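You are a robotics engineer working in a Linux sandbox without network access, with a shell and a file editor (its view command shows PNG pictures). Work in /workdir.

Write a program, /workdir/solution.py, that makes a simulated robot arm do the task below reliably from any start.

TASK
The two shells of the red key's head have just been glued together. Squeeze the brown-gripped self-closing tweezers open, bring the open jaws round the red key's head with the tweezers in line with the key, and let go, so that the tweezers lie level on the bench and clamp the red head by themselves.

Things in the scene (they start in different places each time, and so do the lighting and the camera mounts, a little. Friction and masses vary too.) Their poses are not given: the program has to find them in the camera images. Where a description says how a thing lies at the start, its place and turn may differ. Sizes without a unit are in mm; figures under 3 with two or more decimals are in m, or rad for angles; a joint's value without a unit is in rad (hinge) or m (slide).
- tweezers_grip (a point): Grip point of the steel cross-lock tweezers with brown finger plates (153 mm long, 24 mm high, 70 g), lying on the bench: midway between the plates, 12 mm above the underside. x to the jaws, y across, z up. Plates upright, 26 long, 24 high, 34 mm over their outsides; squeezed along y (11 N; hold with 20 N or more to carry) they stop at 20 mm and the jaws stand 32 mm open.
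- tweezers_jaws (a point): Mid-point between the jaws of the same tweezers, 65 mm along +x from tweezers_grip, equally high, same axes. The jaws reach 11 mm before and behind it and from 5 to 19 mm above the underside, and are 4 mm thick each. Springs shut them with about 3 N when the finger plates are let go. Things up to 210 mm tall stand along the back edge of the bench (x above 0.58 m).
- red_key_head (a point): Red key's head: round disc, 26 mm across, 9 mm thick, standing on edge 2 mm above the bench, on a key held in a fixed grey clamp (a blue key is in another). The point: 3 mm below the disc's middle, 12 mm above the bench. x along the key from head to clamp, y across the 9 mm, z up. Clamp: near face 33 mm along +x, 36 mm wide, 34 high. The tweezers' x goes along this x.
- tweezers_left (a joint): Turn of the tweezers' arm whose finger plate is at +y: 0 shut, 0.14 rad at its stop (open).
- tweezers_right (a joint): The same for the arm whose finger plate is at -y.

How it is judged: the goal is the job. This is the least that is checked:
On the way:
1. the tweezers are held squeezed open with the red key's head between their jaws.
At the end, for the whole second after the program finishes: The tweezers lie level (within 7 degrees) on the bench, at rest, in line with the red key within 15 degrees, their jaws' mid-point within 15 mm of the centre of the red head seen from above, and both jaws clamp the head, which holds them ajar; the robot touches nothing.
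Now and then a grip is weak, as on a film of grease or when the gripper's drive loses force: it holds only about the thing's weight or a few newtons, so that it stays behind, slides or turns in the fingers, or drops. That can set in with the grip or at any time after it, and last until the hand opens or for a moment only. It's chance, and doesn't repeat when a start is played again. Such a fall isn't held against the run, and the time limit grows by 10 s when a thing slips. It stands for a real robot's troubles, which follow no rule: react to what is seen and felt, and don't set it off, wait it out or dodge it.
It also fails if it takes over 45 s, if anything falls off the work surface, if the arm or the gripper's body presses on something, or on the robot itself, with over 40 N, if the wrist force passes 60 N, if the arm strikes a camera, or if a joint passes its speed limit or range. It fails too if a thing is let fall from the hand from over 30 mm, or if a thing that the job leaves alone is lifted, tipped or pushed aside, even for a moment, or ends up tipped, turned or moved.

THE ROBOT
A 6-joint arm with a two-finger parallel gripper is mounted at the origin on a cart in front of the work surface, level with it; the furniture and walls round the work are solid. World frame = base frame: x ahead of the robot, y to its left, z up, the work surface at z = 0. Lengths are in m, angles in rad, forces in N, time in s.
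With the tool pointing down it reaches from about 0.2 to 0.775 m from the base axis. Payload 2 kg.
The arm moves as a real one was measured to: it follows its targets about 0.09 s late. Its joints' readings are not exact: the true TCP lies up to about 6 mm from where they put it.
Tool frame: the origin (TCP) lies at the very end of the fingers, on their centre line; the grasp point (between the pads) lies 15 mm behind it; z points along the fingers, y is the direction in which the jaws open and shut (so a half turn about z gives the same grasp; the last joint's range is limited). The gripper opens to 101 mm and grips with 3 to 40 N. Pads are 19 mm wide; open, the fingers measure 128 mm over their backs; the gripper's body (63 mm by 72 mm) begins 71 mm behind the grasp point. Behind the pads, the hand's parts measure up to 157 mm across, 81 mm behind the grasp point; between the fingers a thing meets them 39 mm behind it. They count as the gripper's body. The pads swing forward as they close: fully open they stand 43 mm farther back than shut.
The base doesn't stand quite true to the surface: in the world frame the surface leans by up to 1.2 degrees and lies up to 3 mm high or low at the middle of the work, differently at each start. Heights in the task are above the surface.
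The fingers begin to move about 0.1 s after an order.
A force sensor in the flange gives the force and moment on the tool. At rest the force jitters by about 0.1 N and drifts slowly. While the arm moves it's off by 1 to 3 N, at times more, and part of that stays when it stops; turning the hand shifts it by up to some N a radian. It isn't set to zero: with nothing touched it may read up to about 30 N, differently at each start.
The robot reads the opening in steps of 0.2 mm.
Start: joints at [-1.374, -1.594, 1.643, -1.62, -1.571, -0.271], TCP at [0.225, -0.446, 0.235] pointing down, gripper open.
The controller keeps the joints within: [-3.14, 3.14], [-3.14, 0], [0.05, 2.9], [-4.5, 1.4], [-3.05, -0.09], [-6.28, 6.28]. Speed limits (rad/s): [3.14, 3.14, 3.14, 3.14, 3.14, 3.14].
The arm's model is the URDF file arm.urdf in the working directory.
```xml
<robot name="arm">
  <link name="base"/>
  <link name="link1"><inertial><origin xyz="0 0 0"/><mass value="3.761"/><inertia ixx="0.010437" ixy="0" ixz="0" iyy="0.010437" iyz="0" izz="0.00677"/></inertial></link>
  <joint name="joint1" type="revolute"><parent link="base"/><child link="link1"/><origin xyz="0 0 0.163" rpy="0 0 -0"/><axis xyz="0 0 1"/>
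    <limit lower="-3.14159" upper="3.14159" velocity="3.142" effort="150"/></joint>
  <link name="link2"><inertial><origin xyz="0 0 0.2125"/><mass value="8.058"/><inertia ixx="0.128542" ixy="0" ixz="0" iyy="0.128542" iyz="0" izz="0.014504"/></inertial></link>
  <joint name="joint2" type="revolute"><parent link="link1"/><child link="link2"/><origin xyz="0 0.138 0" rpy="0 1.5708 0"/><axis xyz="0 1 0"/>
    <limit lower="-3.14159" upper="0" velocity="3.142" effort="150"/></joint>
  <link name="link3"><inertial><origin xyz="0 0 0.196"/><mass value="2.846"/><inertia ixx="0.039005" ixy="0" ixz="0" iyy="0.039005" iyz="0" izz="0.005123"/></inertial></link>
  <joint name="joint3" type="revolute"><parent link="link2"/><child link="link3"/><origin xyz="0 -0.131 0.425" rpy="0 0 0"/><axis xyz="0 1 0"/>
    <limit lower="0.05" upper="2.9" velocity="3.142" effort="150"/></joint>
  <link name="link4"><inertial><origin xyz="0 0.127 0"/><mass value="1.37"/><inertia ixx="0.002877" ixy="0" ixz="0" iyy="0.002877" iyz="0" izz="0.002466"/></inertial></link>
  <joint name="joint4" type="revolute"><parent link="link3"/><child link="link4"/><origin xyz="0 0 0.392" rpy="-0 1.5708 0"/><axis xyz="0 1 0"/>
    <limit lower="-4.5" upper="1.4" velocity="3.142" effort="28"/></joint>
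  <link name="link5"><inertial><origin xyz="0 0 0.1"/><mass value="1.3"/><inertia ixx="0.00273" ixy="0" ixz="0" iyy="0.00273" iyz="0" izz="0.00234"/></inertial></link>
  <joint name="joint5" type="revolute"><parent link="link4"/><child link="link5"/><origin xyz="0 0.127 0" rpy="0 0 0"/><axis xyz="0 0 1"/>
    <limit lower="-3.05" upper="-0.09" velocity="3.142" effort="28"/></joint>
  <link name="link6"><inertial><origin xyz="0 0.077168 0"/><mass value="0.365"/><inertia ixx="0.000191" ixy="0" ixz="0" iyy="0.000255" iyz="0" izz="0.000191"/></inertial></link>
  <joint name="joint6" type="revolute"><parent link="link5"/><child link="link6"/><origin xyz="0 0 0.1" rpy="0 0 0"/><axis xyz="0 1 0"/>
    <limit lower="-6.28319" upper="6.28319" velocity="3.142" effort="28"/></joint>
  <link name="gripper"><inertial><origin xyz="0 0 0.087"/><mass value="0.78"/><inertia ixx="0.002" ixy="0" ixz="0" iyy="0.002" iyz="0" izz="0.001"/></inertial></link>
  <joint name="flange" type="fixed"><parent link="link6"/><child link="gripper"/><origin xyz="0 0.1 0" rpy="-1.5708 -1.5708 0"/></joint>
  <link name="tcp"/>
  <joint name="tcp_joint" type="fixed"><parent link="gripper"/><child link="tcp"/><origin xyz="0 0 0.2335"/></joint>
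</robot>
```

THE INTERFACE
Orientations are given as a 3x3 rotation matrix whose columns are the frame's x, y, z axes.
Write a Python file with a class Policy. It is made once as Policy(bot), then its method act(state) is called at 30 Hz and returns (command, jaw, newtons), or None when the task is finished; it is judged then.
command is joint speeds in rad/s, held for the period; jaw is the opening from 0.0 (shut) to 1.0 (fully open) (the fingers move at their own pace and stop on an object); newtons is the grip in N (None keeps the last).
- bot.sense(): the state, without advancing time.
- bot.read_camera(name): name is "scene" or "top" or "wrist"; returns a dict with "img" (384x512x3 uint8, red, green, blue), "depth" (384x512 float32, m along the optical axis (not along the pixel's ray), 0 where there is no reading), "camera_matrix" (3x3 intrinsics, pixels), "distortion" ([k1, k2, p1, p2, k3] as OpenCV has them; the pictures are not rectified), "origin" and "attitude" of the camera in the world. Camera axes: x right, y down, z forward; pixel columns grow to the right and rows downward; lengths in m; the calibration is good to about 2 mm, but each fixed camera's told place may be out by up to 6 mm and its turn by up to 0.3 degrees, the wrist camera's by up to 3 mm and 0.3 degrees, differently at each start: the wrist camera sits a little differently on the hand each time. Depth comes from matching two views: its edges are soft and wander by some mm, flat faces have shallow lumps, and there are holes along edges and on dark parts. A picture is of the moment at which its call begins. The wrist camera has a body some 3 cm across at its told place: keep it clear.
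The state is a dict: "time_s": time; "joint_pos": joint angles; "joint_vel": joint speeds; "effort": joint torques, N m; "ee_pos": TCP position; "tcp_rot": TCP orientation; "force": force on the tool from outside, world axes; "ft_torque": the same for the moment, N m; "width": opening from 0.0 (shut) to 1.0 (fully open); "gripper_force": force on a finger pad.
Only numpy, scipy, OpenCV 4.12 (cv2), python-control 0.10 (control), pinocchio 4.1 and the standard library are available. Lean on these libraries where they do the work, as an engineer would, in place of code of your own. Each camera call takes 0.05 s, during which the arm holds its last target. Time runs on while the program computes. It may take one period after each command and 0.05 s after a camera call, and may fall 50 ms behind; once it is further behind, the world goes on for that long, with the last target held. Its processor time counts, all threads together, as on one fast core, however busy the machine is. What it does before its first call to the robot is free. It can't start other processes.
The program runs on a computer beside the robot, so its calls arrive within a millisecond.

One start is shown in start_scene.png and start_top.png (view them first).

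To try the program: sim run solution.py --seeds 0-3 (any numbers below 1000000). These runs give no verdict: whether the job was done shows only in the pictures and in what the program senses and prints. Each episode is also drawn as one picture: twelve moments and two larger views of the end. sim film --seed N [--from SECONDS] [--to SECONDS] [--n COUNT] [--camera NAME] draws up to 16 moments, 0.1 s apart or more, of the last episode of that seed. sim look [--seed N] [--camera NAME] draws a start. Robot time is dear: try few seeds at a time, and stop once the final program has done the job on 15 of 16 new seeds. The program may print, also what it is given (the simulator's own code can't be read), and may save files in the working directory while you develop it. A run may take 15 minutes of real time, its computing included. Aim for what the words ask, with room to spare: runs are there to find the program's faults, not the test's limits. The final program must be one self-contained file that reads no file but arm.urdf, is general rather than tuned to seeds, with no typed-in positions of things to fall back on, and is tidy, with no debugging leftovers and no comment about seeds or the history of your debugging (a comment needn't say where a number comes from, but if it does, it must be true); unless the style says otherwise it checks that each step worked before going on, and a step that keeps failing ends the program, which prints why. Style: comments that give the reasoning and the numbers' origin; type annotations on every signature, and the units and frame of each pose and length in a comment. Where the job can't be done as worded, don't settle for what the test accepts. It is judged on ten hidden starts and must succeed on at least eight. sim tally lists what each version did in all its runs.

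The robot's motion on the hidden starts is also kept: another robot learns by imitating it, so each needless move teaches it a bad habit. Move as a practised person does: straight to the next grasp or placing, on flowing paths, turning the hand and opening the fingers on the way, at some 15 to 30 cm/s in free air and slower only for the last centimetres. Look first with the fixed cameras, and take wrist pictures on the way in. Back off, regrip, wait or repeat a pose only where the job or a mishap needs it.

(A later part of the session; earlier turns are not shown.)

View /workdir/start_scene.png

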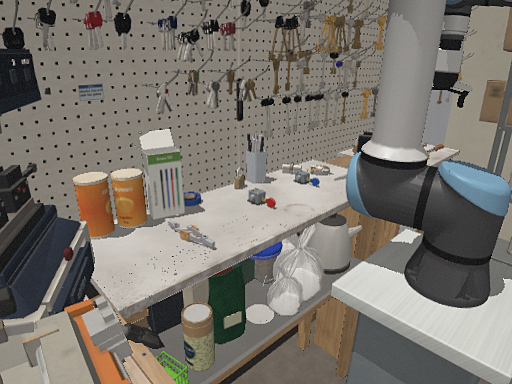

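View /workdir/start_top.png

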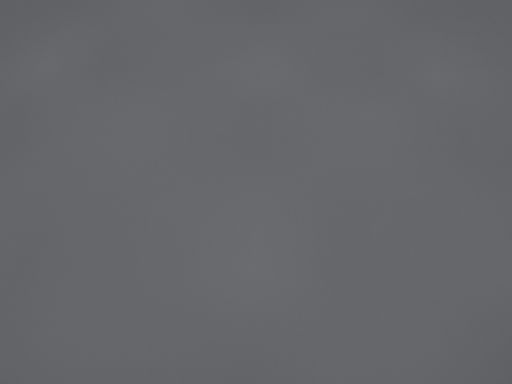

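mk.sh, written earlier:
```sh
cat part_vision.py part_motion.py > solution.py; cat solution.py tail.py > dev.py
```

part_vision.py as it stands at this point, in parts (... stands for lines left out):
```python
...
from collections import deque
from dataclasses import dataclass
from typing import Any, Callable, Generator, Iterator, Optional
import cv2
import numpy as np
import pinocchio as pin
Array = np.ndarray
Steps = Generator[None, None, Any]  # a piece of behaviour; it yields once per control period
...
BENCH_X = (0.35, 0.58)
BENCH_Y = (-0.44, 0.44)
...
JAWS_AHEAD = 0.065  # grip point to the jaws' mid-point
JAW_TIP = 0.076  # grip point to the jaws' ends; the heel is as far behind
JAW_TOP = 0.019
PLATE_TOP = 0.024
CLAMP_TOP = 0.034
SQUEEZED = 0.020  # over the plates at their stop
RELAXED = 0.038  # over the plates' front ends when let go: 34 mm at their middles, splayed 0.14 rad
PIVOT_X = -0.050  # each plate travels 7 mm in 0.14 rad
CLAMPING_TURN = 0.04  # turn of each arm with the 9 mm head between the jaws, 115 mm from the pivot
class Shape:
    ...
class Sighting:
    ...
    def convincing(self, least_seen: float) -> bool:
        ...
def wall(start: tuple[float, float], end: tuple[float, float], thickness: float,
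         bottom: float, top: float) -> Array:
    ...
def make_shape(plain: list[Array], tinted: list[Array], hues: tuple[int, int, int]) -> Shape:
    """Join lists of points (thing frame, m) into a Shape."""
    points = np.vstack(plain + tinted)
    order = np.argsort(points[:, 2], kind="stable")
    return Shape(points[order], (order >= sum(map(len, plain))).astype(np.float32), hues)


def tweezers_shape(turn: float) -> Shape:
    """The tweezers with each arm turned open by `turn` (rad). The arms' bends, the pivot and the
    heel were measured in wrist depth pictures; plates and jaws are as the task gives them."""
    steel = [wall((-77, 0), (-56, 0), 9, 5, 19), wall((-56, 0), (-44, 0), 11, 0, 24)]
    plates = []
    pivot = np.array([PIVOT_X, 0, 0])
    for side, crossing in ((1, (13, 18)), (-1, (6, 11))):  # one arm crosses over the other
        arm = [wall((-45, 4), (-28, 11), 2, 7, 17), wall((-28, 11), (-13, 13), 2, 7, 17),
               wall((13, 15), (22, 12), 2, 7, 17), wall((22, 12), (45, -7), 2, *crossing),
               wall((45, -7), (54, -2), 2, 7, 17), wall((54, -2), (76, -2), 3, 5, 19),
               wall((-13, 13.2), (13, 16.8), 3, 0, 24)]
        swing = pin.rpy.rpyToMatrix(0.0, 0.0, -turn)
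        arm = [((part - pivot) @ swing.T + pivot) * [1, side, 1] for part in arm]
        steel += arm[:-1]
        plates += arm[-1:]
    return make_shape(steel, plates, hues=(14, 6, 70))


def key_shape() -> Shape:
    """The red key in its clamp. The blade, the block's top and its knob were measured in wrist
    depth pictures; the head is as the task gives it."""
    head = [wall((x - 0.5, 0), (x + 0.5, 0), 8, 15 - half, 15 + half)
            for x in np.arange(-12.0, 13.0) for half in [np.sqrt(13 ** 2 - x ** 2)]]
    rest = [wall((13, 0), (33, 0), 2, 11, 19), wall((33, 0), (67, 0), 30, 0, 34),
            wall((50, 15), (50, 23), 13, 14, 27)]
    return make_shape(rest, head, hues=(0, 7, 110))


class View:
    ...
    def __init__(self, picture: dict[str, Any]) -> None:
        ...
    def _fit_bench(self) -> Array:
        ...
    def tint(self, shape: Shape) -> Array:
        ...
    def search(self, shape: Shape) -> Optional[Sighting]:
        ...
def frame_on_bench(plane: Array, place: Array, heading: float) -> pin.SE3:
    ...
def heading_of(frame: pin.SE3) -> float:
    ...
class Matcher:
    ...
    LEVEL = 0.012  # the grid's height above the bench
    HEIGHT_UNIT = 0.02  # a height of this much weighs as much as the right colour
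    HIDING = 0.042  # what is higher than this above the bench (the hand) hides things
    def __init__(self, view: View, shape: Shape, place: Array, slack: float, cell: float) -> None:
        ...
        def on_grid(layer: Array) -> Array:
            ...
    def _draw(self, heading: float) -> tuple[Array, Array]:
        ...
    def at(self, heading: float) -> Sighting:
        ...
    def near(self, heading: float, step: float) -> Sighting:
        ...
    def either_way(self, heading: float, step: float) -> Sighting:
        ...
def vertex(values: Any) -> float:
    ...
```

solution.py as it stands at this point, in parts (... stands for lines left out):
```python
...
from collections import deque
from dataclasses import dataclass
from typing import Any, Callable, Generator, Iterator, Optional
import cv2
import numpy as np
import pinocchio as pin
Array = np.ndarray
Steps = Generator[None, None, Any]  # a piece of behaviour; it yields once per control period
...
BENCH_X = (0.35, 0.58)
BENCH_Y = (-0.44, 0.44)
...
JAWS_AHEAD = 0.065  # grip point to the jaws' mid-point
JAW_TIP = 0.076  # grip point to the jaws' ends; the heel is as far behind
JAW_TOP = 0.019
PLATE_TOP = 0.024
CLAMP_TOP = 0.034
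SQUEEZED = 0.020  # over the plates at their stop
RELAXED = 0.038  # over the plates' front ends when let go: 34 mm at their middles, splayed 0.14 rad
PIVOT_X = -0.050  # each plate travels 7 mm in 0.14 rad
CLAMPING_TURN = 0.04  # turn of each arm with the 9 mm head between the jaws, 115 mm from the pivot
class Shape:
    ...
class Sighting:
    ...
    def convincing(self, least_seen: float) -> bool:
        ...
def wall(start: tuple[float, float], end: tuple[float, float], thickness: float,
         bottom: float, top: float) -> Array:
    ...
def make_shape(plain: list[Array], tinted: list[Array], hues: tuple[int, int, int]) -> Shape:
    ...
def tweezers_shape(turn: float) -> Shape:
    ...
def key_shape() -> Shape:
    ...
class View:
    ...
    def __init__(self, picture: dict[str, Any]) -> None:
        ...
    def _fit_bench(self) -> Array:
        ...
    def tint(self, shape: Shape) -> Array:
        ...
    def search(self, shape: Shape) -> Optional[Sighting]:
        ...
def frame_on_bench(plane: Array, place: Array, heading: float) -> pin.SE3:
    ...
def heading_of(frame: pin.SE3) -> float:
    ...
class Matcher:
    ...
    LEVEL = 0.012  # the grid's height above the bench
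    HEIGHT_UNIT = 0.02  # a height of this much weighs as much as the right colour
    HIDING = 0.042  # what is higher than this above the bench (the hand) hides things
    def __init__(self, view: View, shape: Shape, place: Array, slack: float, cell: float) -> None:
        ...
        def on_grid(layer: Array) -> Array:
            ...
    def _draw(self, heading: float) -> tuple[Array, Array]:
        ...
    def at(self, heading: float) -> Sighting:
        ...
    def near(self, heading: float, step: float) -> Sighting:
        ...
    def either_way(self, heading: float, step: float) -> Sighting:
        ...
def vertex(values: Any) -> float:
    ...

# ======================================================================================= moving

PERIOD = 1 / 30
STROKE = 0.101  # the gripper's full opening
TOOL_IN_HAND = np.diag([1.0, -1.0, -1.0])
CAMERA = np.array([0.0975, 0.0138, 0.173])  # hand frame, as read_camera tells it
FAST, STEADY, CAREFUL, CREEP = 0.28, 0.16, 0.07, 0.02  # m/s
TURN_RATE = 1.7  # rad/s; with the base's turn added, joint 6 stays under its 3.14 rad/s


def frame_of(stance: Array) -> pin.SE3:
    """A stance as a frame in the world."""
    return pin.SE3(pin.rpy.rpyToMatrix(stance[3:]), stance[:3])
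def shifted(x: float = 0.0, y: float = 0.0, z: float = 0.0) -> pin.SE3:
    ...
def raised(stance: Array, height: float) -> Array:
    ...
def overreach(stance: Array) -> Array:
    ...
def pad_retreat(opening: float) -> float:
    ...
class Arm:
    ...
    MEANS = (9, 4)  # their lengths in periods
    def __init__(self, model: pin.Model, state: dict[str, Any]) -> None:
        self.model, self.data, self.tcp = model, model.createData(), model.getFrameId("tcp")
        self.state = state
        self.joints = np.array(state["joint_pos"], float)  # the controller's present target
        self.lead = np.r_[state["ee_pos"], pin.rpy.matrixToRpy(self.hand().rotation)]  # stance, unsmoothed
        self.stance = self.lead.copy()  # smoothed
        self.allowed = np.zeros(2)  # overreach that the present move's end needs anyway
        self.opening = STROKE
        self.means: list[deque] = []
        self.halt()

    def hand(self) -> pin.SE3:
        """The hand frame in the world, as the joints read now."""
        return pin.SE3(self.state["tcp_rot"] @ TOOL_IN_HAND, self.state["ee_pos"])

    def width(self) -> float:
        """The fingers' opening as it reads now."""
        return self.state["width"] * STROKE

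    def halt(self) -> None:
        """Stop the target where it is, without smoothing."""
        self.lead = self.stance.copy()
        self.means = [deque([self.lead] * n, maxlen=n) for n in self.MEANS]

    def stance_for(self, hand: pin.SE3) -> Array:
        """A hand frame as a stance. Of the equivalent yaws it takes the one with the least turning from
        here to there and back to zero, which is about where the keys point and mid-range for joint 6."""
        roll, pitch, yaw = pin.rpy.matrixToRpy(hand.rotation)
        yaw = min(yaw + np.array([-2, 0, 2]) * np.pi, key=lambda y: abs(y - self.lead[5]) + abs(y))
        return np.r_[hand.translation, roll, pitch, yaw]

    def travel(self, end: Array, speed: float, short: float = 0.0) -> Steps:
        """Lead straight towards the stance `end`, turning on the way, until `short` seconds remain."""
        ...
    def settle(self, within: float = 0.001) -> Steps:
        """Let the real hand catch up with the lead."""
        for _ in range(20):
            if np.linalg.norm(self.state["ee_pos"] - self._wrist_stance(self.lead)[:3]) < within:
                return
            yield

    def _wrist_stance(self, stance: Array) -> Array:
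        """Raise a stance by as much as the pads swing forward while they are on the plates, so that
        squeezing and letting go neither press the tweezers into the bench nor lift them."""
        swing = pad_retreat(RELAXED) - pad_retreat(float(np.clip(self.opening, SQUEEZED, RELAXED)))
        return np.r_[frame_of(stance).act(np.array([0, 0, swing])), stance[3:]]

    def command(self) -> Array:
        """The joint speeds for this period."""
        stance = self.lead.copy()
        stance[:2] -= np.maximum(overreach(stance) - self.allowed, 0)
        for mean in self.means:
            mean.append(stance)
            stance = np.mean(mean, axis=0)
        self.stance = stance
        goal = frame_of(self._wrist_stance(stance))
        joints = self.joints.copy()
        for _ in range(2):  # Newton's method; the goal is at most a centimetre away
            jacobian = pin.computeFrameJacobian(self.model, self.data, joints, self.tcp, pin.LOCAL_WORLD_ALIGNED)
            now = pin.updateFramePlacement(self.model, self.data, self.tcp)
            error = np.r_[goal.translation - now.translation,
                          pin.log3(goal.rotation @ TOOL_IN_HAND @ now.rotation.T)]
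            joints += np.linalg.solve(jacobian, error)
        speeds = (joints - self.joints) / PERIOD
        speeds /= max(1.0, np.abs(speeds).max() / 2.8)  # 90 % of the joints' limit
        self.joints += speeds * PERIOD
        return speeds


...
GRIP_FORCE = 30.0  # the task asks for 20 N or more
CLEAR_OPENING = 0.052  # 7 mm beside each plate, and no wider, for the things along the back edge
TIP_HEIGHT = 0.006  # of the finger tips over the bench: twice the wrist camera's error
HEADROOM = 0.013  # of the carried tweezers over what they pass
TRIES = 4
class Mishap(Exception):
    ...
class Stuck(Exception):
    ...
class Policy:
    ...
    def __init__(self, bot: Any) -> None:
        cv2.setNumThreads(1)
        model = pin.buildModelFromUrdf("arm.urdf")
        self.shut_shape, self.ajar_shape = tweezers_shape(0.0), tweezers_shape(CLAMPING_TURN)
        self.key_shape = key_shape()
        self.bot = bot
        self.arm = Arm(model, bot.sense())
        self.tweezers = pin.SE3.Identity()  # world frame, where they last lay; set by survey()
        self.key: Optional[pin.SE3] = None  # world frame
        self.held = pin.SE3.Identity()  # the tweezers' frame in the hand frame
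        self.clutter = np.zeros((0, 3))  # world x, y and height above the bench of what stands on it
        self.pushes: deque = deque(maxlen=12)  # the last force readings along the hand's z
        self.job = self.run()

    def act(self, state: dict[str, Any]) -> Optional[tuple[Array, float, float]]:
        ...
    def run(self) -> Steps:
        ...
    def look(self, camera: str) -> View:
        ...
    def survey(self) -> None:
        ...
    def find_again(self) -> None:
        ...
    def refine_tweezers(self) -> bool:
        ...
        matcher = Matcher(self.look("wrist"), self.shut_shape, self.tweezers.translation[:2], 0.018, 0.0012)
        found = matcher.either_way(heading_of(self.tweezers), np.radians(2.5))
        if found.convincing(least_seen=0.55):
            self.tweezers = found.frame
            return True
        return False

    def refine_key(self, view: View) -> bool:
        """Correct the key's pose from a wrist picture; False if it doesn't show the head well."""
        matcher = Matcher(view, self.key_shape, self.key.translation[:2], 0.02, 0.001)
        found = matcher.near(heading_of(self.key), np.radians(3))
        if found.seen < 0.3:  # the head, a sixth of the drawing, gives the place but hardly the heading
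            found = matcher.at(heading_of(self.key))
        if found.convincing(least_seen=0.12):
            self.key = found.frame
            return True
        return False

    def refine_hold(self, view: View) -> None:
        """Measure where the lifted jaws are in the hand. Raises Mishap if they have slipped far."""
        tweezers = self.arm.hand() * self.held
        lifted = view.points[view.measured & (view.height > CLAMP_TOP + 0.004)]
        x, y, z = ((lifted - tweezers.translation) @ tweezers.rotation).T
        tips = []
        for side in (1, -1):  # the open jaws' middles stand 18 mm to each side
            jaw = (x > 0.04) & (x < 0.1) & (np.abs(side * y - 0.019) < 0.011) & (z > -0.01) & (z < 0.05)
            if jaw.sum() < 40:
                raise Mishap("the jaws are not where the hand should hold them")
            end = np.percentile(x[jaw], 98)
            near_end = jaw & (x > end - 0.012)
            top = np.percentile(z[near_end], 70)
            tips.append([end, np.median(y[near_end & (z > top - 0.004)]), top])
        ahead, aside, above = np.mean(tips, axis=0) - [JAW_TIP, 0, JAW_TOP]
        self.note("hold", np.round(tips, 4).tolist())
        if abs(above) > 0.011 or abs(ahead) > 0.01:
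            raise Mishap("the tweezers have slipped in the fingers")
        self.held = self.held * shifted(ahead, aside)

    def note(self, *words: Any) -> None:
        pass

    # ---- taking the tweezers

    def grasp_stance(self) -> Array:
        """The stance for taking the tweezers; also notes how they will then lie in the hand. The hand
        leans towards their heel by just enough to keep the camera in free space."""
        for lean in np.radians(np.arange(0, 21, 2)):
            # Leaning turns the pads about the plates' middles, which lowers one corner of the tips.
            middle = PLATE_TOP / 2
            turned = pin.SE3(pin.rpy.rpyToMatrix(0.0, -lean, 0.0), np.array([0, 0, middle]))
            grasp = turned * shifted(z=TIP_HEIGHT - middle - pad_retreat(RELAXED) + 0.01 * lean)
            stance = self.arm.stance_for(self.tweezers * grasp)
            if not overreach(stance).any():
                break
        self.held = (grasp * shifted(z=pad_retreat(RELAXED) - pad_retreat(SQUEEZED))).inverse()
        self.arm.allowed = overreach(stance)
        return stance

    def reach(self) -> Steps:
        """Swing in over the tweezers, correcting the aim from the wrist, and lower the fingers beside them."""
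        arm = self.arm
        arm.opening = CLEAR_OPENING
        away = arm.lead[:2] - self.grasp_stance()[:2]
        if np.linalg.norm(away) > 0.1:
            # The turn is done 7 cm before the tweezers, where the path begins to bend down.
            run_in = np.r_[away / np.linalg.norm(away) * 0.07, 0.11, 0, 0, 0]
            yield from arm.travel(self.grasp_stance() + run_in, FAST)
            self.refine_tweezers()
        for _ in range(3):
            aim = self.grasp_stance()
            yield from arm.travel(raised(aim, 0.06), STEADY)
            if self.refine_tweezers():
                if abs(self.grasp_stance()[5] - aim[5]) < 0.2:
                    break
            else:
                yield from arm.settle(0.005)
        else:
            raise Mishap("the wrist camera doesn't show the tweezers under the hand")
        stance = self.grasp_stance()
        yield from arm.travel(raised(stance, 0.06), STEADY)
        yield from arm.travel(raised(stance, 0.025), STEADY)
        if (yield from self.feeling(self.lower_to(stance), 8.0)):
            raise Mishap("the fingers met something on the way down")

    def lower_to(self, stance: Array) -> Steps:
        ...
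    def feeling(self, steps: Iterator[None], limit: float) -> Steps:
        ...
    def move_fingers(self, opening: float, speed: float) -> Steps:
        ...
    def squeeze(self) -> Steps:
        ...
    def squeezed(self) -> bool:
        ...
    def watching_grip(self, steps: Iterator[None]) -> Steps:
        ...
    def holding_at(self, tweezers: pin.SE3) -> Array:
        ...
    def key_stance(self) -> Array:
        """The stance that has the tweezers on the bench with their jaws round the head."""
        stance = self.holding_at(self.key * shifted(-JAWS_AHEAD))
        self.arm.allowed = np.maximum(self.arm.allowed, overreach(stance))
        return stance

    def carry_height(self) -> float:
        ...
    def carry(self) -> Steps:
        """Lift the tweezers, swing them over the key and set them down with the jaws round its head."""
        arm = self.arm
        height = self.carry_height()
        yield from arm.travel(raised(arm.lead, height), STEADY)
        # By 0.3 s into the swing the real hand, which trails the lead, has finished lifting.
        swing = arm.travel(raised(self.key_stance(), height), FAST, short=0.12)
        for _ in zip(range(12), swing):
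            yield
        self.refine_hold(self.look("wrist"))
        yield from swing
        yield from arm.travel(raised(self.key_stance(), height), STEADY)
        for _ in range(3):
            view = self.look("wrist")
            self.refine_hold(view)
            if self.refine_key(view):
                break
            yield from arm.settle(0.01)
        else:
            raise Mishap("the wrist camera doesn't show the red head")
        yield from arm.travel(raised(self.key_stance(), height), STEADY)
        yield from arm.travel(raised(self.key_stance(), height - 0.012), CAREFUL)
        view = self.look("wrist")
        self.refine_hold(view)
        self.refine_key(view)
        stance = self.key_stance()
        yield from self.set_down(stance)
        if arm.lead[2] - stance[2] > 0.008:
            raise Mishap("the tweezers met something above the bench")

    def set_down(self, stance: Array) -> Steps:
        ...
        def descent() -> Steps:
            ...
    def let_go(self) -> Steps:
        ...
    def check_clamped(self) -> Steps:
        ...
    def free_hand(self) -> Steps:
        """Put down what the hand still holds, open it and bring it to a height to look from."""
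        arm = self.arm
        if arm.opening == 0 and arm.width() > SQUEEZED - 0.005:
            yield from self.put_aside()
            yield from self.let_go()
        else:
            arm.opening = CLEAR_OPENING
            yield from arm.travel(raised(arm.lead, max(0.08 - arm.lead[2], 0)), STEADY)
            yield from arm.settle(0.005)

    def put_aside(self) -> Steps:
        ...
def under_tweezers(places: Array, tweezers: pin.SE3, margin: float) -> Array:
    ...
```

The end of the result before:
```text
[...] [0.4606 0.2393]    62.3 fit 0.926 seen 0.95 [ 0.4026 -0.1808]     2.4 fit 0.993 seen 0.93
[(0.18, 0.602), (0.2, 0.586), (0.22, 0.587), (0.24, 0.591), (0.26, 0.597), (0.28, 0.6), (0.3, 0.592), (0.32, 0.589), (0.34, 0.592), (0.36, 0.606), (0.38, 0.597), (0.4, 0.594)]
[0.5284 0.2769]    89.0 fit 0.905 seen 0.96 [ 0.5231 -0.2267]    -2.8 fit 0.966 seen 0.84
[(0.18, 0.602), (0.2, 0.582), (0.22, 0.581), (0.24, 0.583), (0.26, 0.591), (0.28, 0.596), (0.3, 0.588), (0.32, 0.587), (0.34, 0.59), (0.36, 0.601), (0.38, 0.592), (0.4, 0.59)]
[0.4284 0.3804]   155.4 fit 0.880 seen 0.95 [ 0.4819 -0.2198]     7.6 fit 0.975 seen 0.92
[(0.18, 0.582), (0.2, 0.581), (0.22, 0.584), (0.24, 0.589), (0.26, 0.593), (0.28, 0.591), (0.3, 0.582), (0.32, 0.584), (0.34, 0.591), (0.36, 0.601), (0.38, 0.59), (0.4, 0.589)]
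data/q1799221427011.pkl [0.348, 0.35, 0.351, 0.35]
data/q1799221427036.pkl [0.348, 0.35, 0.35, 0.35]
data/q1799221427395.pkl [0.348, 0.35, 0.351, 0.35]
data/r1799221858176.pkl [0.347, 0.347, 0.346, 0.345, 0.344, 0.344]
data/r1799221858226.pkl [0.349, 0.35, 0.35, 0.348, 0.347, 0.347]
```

```bash
cd /workdir; cat > ed.py <<'E'
def sub(f,*pairs):
    s=open(f).read()
    for a,b in pairs:
        assert s.count(a)==1,(s.count(a),a)
        s=s.replace(a,b)
    open(f,'w').write(s)
def between(f,a,b,new):
    s=open(f).read();i=s.index(a);j=s.index(b,i);open(f,'w').write(s[:i]+new+s[j:])
E
python3 - <<'E'
from ed import *
M='part_motion.py';V='part_vision.py'
between(M,'        self.lead = np.r_[state["ee_pos"]','    def width(','''        self.opening = STROKE  # the fingers' order
        self.allowed = np.zeros(2)  # overreach (world x, y) that the present move's ends need anyway
        self.lead = np.zeros(6)  # stance that the hand is led to, before smoothing
        self.means: list[deque] = []
        self.halt()

    def swing(self) -> pin.SE3:
        """The TCP's frame in the hand frame. The TCP rises by as much as the pads swing forward while
        they are on the plates, so squeezing and letting go neither press the tweezers down nor lift them."""
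        return shifted(z=pad_retreat(RELAXED) - pad_retreat(float(np.clip(self.opening, SQUEEZED, RELAXED))))

    def hand(self) -> pin.SE3:
        """The hand frame in the world, as the joints read now."""
        return pin.SE3(self.state["tcp_rot"] @ TOOL_IN_HAND, self.state["ee_pos"]) * self.swing().inverse()

''')
between(M,'    def halt(','    def stance_for','''    def halt(self) -> None:
        """Stop at once where the real hand is, so that it doesn't go on to catch up with its target."""
        hand = self.hand()
        angles = pin.rpy.matrixToRpy(hand.rotation)
        angles[2] = np.unwrap([self.lead[5], angles[2]])[1]
        self.lead = np.r_[hand.translation, angles]
        self.means = [deque([self.lead] * n, maxlen=n) for n in self.MEANS]

''')
between(M,'    def _wrist_stance','    def command','')
sub(M,('self.state["ee_pos"] - self._wrist_stance(self.lead)[:3]','self.hand().translation - self.lead[:3]'),
('''        self.stance = stance
        goal = frame_of(self._wrist_stance(stance))''','''        goal = frame_of(stance) * self.swing()'''),
('0.28, 0.16, 0.07, 0.02','0.28, 0.16, 0.08, 0.012'),
('[JAW_TIP, 0, JAW_TOP]','JAW_END_SEEN'),
('TRIES = 4\n','''TRIES = 4
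# The top of the open jaws' ends in the tweezers' frame, as wrist depth pictures give it: their soft
# edges take 3 mm off the true 76 mm and 2 mm off the true 19 mm.
JAW_END_SEEN = np.array([0.073, 0.0, 0.017])
KNUCKLES = (0.054, 0.075)  # hand frame |y| and z of the fingers' widest part at CLEAR_OPENING, from wrist depth
'''),
('''            self.refine_tweezers()
        for _''','''        for _'''),
('''stance = self.holding_at(self.key * shifted(-JAWS_AHEAD))''','''# Near the bench's front edge the jaws go up to 6 mm farther on, to keep the plates on the bench.
        overhang = BENCH_X[0] - (self.key * shifted(-JAWS_AHEAD)).translation[0]
        stance = self.holding_at(self.key * shifted(float(np.clip(overhang, 0, 0.006)) - JAWS_AHEAD))'''),
('tweezers_shape(0.0), tweezers_shape(CLAMPING_TURN)','tweezers_shape(False), tweezers_shape(True)'),
)
between(M,'    def grasp_stance','    def reach','''    def grasp_stance(self) -> Array:
        """The stance for taking the tweezers; also notes how they will then lie in the hand.

        Where the tweezers lie far back, the hand leans towards their heel by just enough to keep the
        camera in free space, and rolls by up to 5 degrees to keep its knuckles off the things there.
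        """
        across = np.sin(heading_of(self.tweezers))
        excess = self.tweezers.translation[0] + KNUCKLES[0] * abs(across) - (BENCH_X[1] - 0.005)
        roll = -np.sign(across) * np.clip(excess / KNUCKLES[1], 0, np.radians(5))
        middle = PLATE_TOP / 2  # the hand leans and rolls about the plates' middles
        rolled = shifted(z=middle) * pin.SE3(pin.rpy.rpyToMatrix(roll, 0.0, 0.0), np.zeros(3))
        for lean in np.radians(np.arange(0, 21, 2)):
            corner = 0.0095 * lean  # leaning lowers one corner of the 19 mm wide pads
            grasp = (pin.SE3(pin.rpy.rpyToMatrix(0.0, -lean, 0.0), np.zeros(3))
                     * shifted(z=TIP_HEIGHT + corner - middle - pad_retreat(RELAXED)))
            stance = self.arm.stance_for(self.tweezers * rolled * grasp)
            if not overreach(stance).any():
                break
        self.held = (shifted(z=middle) * grasp).inverse()  # the squeeze rolls the plates flat on to the pads
        self.arm.allowed = overreach(stance)
        return stance

''')
between(M,'    def refine_key','    def refine_hold','''    def refine_key(self, view: View) -> bool:
        """Correct the key's pose from a wrist picture; False if it doesn't show enough of it. The head
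        alone, a sixth of the drawing, would hardly give the heading."""
        matcher = Matcher(view, self.key_shape, self.key.translation[:2], 0.02, 0.001)
        found = matcher.near(heading_of(self.key), np.radians(3))
        self.note("keyfit", found.fit, found.seen)
        if found.convincing(least_seen=0.3):
            self.key = found.frame
            return True
        return False

''')
between(M,'        yield from arm.travel(raised(self.key_stance(), height - 0.012)','        stance = self.key_stance()\n        yield from self.set_down','')
sub(M,('''            yield from arm.settle(0.01)
''','''            yield from arm.settle(0.005)
'''))
sub(V,('''def tweezers_shape(turn: float) -> Shape:
    """The tweezers with each arm turned open by `turn` (rad). The arms' bends, the pivot and the
    heel were measured in wrist depth pictures; plates and jaws are as the task gives them."""
''','''def head_points(x: float) -> list[Array]:
    """The key's head, a disc of radius 13 mm on edge, with its middle at `x` (mm, thing frame)."""
    return [wall((x + dx - 0.5, 0), (x + dx + 0.5, 0), 8, 15 - half, 15 + half)
            for dx in np.arange(-12.0, 13.0) for half in [np.sqrt(13 ** 2 - dx ** 2)]]


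def tweezers_shape(clamping: bool) -> Shape:
    """The tweezers, shut or ajar with the key's head in their jaws. The arms' bends, the pivot and the
    heel were measured in wrist depth pictures; plates and jaws are as the task gives them."""
    turn = CLAMPING_TURN if clamping else 0.0
'''),
('''    return make_shape(steel, plates, hues''','''    head = head_points(1000 * JAWS_AHEAD) if clamping else []
    return make_shape(steel + head, plates, hues'''),
('''    head = [wall((x - 0.5, 0), (x + 0.5, 0), 8, 15 - half, 15 + half)
            for x in np.arange(-12.0, 13.0) for half in [np.sqrt(13 ** 2 - x ** 2)]]
''',''),('make_shape(rest, head,','make_shape(rest, head_points(0),'))
E
sh mk.sh; sim run dev.py --seeds 2-7
```

```text
seed 2: ran (10.96 s, 0.23 s of it while the program computed)
  peaks (forces smoothed over 0.04 s; joint_speed as a share of its limit): {'wrist_N': 14.93, 'joint_speed': 0.26}
  printed:
    0.00 survey [435.  269.4  -3. ] -24.3 [ 497.9 -142.8   -9.9] -15.4
    3.27 tw True [440.4 265.9   3.6] -24.3 tcp [425. 236.  83.]
    5.49 hold [[0.0724, 0.016, 0.0169], [0.0725, -0.0171, 0.017]]
    6.64 hold [[0.0729, 0.0165, 0.0169], [0.0729, -0.0165, 0.017]]
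    6.64 keyfit 0.932 0.2346
    6.64 key False [ 497.9 -142.8   -9.9] -15.4 tcp [436. -77.  43.]
    6.99 hold [[0.0731, 0.017, 0.0169], [0.0732, -0.0168, 0.017]]
    6.99 keyfit 0.9673 0.4791
    6.99 key True [ 500.9 -153.8   -1.4] -15.7 tcp [ 436. -121.   42.]
    8.24 down True 0.0004
    9.57 end 0.936 0.9916 0.0001 -0.0002 -0.0099
    Done: the tweezers lie on the bench and clamp the red head.
    data/r1799221958265.pkl
seed 3: ran (11.0 s, 0.25 s of it while the program computed)
  peaks (forces smoothed over 0.04 s; joint_speed as a share of its limit): {'wrist_N': 10.83, 'joint_speed': 0.24}
  printed:
    0.00 survey [528.3 276.9   1.5] 88.9 [ 5.239e+02 -2.260e+02  1.000e-01] -6.7
    3.43 tw True [533.5 274.6   1.6] 88.5 tcp [516. 245.  88.]
    5.62 hold [[0.0731, 0.0159, 0.0188], [0.0721, -0.0174, 0.0161]]
    7.13 hold [[0.0735, 0.0166, 0.019], [0.0725, -0.0169, 0.0162]]
    7.13 keyfit 0.9769 0.9104
    7.13 key True [ 521.3 -229.3   -1.2] -12.3 tcp [ 462. -167.   51.]
    8.28 down True 0.0012
    9.62 end 0.9346 0.99 -0.0002 -0.0005 0.3531
    Done: the tweezers lie on the bench and clamp the red head.
    data/r1799221957091.pkl
seed 4: ran (12.62 s, 0.36 s of it while the program computed)
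  peaks (forces smoothed over 0.04 s; joint_speed as a share of its limit): {'wrist_N': 11.4, 'joint_speed': 0.55}
  printed:
    0.00 survey [457.8 202.3   5.6] -18.9 [ 566.  -222.4    5.8] -4.4
    3.21 tw True [464.5 198.8   1.2] 161.6 tcp [446. 169.  92.]
    5.12 tw True [465.4 198.6   0.8] 162.0 tcp [464. 199.  63.]
    7.28 hold [[0.0725, 0.017, 0.0173], [0.0729, -0.0165, 0.0169]]
    8.69 hold [[0.0729, 0.0168, 0.0171], [0.073, -0.0166, 0.0169]]
    8.69 keyfit 0.959 0.9936
    8.69 key True [ 563.9 -219.5    1.4] -10.2 tcp [ 497. -167.   57.]
    9.91 down True 0.0004
    11.24 end 0.9293 0.9924 0.0 0.0002 -0.8503
    Done: the tweezers lie on the bench and clamp the red head.
    data/r1799221960465.pkl
seed 5: ran (10.1 s, 0.22 s of it while the program computed)
  peaks (forces smoothed over 0.04 s; joint_speed as a share of its limit): {'wrist_N': 19.03, 'joint_speed': 0.29}
  printed:
    0.00 survey [465.9 265.3   5.5] -20.2 [432.1 -19.9   1.3] -12.0
    3.27 tw True [471.3 260.5   2.4] -21.3 tcp [454. 232.  92.]
    5.45 hold [[0.0712, 0.015, 0.0168], [0.0718, -0.018, 0.0169]]
    6.20 hold [[0.073, 0.0165, 0.017], [0.0733, -0.0167, 0.017]]
    6.20 keyfit 0.9791 0.8009
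    6.20 key True [434.8 -25.6  -1.5] -16.1 tcp [388.  43.  54.]
    7.38 down True 0.0004
    8.72 end 0.9269 0.8959 -0.0001 -0.0009 0.3207
    Done: the tweezers lie on the bench and clamp the red head.
    data/r1799221956695.pkl
seed 6: ran (11.28 s, 0.33 s of it while the program computed)
  peaks (forces smoothed over 0.04 s; joint_speed as a share of its limit): {'wrist_N': 17.59, 'joint_speed': 0.64}
  printed:
    0.00 survey [490.3 307.8   7.5] 161.3 [456.8  37.9   7.5] -4.4
    3.55 tw True [493.7 308.    5.6] 161.3 tcp [479. 275.  94.]
    5.73 hold [[0.0736, 0.0155, 0.0172], [0.0737, -0.0179, 0.017]]
    7.38 hold [[0.0729, 0.0162, 0.0175], [0.0726, -0.0167, 0.0169]]
    7.38 keyfit 0.9586 0.7102
    7.38 key True [457.2  33.3   6. ] -6.6 tcp [405.  77.  59.]
    8.57 down True 0.0004
    9.90 end 0.928 0.952 -0.0001 -0.0009 0.8467
    Done: the tweezers lie on the bench and clamp the red head.
    data/r1799221969878.pkl
seed 7: ran (15.38 s, 0.9 s of it while the program computed)
  peaks (forces smoothed over 0.04 s; joint_speed as a share of its limit): {'wrist_N': 14.4, 'joint_speed': 0.42}
  printed:
    0.00 survey [ 542.3 -362.2   -8.9] -14.0 [ 449.9 -117.    -5.8] 17.3
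    1.83 tw False [ 542.3 -362.2   -8.9] -14.0 tcp [ 511. -372.   81.]
    2.18 tw False [ 542.3 -362.2   -8.9] -14.0 tcp [ 541. -364.   59.]
    2.23 tw False [ 542.3 -362.2   -8.9] -14.0 tcp [ 543. -363.   57.]
    2.2 s: the wrist camera doesn't show the tweezers under the hand
    3.32 again [ 540.7 -363.5   -8.9] -12.3
    3.58 tw False [ 540.7 -363.5   -8.9] -12.3 tcp [ 534. -363.   79.]
    3.97 tw False [ 540.7 -363.5   -8.9] -12.3 tcp [ 543. -364.   59.]
    4.02 tw False [ 540.7 -363.5   -8.9] -12.3 tcp [ 543. -364.   57.]
    4.0 s: the wrist camera doesn't show the tweezers under the hand
    5.12 again [460.9 263.5   0.9] 162.9
    7.92 tw True [468.2 264.6   6.4] 163.4 tcp [465. 229.  87.]
    10.13 hold [[0.073, 0.018, 0.0172], [0.0727, -0.0152, 0.0175]]
    11.38 hold [[0.0733, 0.017, 0.0171], [0.0726, -0.0165, 0.0172]]
    11.38 keyfit 0.9683 0.9925
    11.38 key True [ 456.7 -119.7    0.9] 11.4 tcp [397. -90.  48.]
    12.67 down True -0.0
    14.00 end 0.9228 0.9224 -0.0008 0.0002 -0.135
    Done: the tweezers lie on the bench and clamp the red head.
    data/r1799221976508.pkl
seed 2 drawn, picture: /workdir/pics/film_15_2.png
seed 3 drawn, picture: /workdir/pics/film_15_3.png
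seed 4 drawn, picture: /workdir/pics/film_15_4.png
seed 5 drawn, picture: /workdir/pics/film_15_5.png
seed 6 drawn, picture: /workdir/pics/film_15_6.png
seed 7 drawn, picture: /workdir/pics/film_15_7.png
6 run
```

```bash
cd /workdir; cat > t3.py <<'E'
from part_vision import *
import pickle,glob
cv2.setNumThreads(1)
TW=tweezers_shape(False)
def d(s): return 'None' if s is None else f'{s.frame.translation[:2].round(4)} {np.degrees(heading_of(s.frame)):7.1f} fit {s.fit:.3f} seen {s.seen:.2f}'
def cases():
    for f in sorted(glob.glob('data/r*.pkl')):
        p,l=pickle.load(open(f,'rb'))
        s=next(s for s in l if s['op']==0)
        yield f,p[0],s['ee_pos'][:2],np.arctan2(s['tcp_rot'][1,0],s['tcp_rot'][0,0])
if __name__=='__main__':
  rows=[]
  for f,c,xy,h in cases():
    v=View(c);m=Matcher(v,TW,xy,.03,.002);a=m.near(h,.07);b=m.near(h+np.pi,.07);print(f,d(a),'| %.3f'%(a.fit-b.fit))
    m=Matcher(v,TW,a.frame.translation[:2],.01,.001)
    P=a.frame.translation+[0,0,.012];uv=cv2.projectPoints(((P-c['origin'])@c['attitude'])[None],np.zeros(3),np.zeros(3),c['camera_matrix'],c['distortion'])[0].ravel().astype(int)
    w=np.s_[uv[1]-30:uv[1]+30,uv[0]-40:uv[0]+40]
    H=cv2.applyColorMap(np.clip(v.height[w]*10000+30,0,255).astype('uint8'),cv2.COLORMAP_JET)*v.measured[w][...,None]
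    rows.append(cv2.resize(np.vstack([c['img'][w][...,::-1],H]),None,fx=6,fy=6,interpolation=cv2.INTER_NEAREST))
  cv2.imwrite('o.png',np.vstack([np.hstack(rows[:4]),np.hstack(rows[4:8])]))
  v=View(pickle.load(open('data/r1799221976508.pkl','rb'))[0][0]);print(d(v.search(TW)))
E
python3 t3.py
```

View /workdir/o.png

```text
data/r1799221858176.pkl [0.4608 0.2393]    62.4 fit 0.930 seen 0.95 | 0.023
data/r1799221858226.pkl [0.43   0.3794]   155.5 fit 0.879 seen 0.95 | 0.018
data/r1799221956695.pkl [0.4675 0.2644]   -20.2 fit 0.915 seen 0.97 | 0.057
data/r1799221957091.pkl [0.5277 0.2772]    88.4 fit 0.904 seen 0.96 | 0.020
data/r1799221958265.pkl [0.4373 0.2684]   -24.3 fit 0.907 seen 0.90 | 0.039
data/r1799221960465.pkl [0.4563 0.2032]   162.9 fit 0.867 seen 0.95 | -0.011
data/r1799221969878.pkl [0.4896 0.3081]   161.4 fit 0.899 seen 0.97 | 0.054
data/r1799221976508.pkl [0.4613 0.2623]   162.1 fit 0.887 seen 0.90 | 0.043
[ 0.5423 -0.3622]   -14.0 fit 0.763 seen 0.98
```

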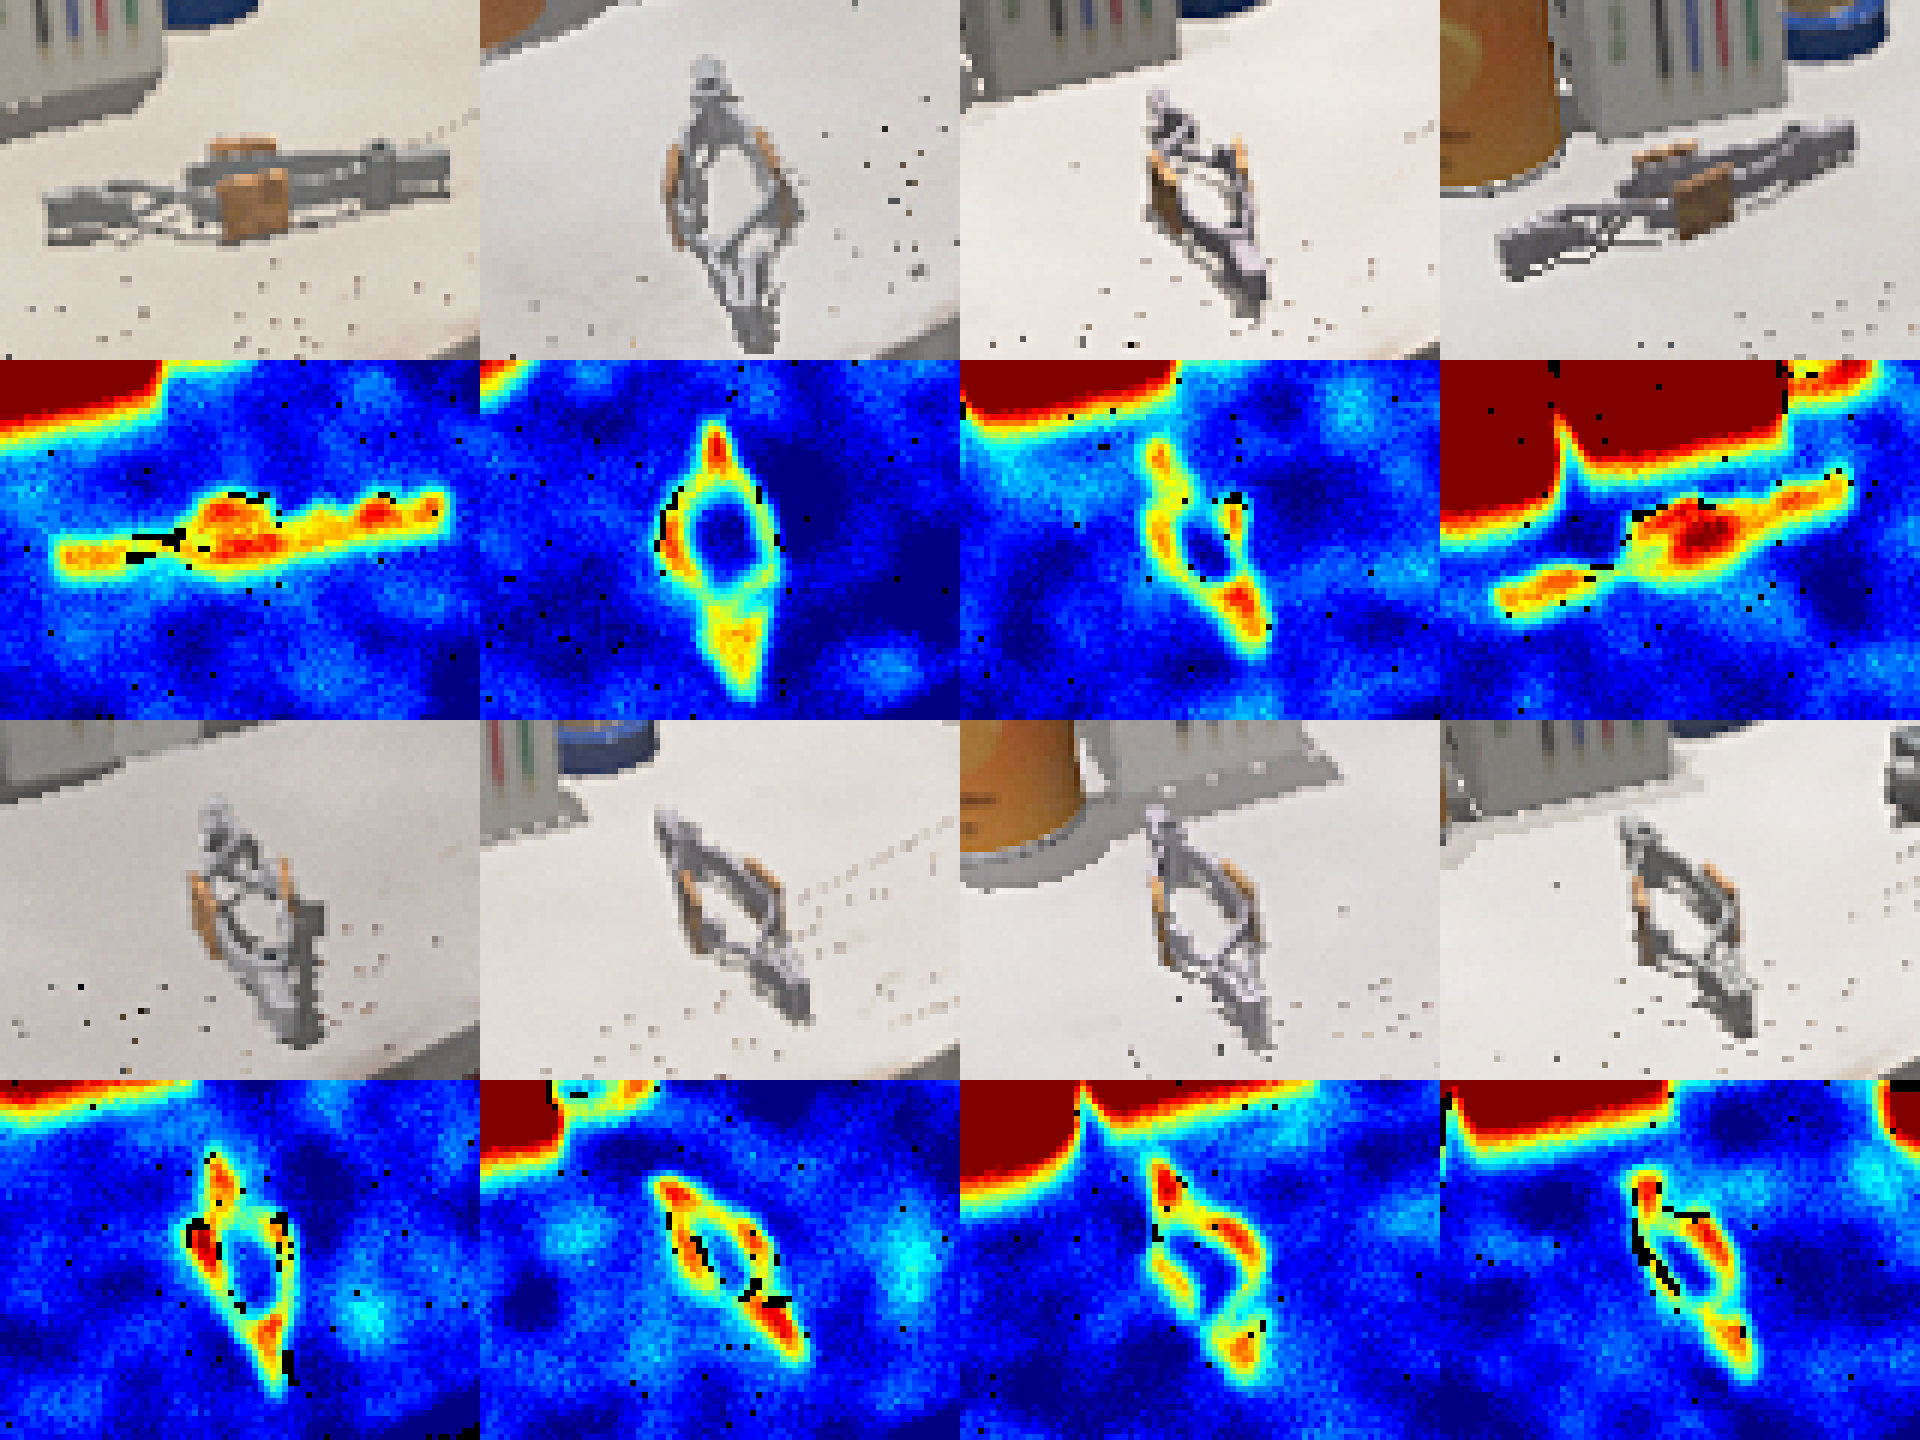

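```bash
cd /workdir; cat > t4.py <<'E'
from t3 import *
import part_vision as pv
cs=list(cases())
for f,h,xy in zip(sorted(glob.glob('data/q*.pkl')),(156,-24,62),((.43,.38),(.436,.269),(.46,.24))):
    p,l=pickle.load(open(f,'rb'));cs+=[(f,p[i],np.array(xy),np.radians(h)) for i in (0,4)]
def sil(v,fr,sat,sig):
    c=v.picture;g=c['img'].max(2).astype(np.float32) if 0 else cv2.cvtColor(c['img'],cv2.COLOR_RGB2GRAY).astype(np.float32)
    cl=cv2.morphologyEx(g,cv2.MORPH_CLOSE,np.ones((15,15)));dk=np.clip((1-g/cl)/sat,0,1)
    P=(TW.points@fr.rotation.T+fr.translation-c['origin'])@c['attitude']
    uv=cv2.projectPoints(P,np.zeros(3),np.zeros(3),c['camera_matrix'],c['distortion'])[0][:,0]
    o=np.floor(uv.min(0)).astype(int)-2;n=np.ceil(uv.max(0)).astype(int)+3-o
    K=3;T=np.zeros((n[1]*K,n[0]*K),np.float32);q=np.rint((uv-o+.5)*K-.5).astype(int);T[q[:,1],q[:,0]]=1
    T=cv2.morphologyEx(T,cv2.MORPH_CLOSE,np.ones((2,2)))
    D=cv2.resize(dk[o[1]-2:o[1]+n[1]+2,o[0]-2:o[0]+n[0]+2],None,fx=K,fy=K)
    return cv2.matchTemplate(D,cv2.GaussianBlur(T,(0,0),sig),cv2.TM_CCOEFF_NORMED).max()
for f,c,xy,h in cs:
    v=View(c);m=Matcher(v,TW,xy,.03,.002);a=m.near(h,.07);b=m.near(h+np.pi,.07)
    print(f[-10:],'%.3f |'%(a.fit-b.fit),*['%.2f %+.3f |'%(sil(v,a.frame,s,g),sil(v,a.frame,s,g)-sil(v,b.frame,s,g)) for s,g in((.15,1.2),(.3,1.2),(.5,1.2),(.3,2.5))])
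E
python3 t4.py
```

```text
858176.pkl 0.023 | 0.81 +0.058 | 0.85 +0.070 | 0.86 +0.082 | 0.87 +0.067 |
858226.pkl 0.018 | 0.78 +0.054 | 0.79 +0.067 | 0.77 +0.064 | 0.81 +0.054 |
956695.pkl 0.057 | 0.83 +0.085 | 0.84 +0.089 | 0.84 +0.108 | 0.87 +0.080 |
957091.pkl 0.020 | 0.77 +0.062 | 0.84 +0.058 | 0.86 +0.047 | 0.85 +0.049 |
958265.pkl 0.039 | 0.69 +0.084 | 0.67 +0.092 | 0.59 +0.088 | 0.69 +0.085 |
960465.pkl -0.011 | 0.86 +0.021 | 0.91 +0.045 | 0.92 +0.065 | 0.93 +0.041 |
969878.pkl 0.054 | 0.69 +0.033 | 0.71 +0.039 | 0.76 +0.052 | 0.73 +0.041 |
976508.pkl 0.043 | 0.84 +0.028 | 0.87 +0.050 | 0.86 +0.061 | 0.90 +0.050 |
427011.pkl 0.021 | 0.78 +0.056 | 0.79 +0.069 | 0.77 +0.067 | 0.81 +0.055 |
427011.pkl 0.028 | 0.78 +0.061 | 0.79 +0.074 | 0.77 +0.068 | 0.81 +0.057 |
427036.pkl 0.035 | 0.68 +0.073 | 0.66 +0.078 | 0.58 +0.059 | 0.69 +0.071 |
427036.pkl 0.054 | 0.69 +0.070 | 0.68 +0.072 | 0.60 +0.052 | 0.70 +0.065 |
427395.pkl 0.023 | 0.81 +0.054 | 0.85 +0.067 | 0.86 +0.079 | 0.87 +0.062 |
427395.pkl 0.027 | 0.80 +0.054 | 0.84 +0.068 | 0.86 +0.081 | 0.86 +0.064 |
```

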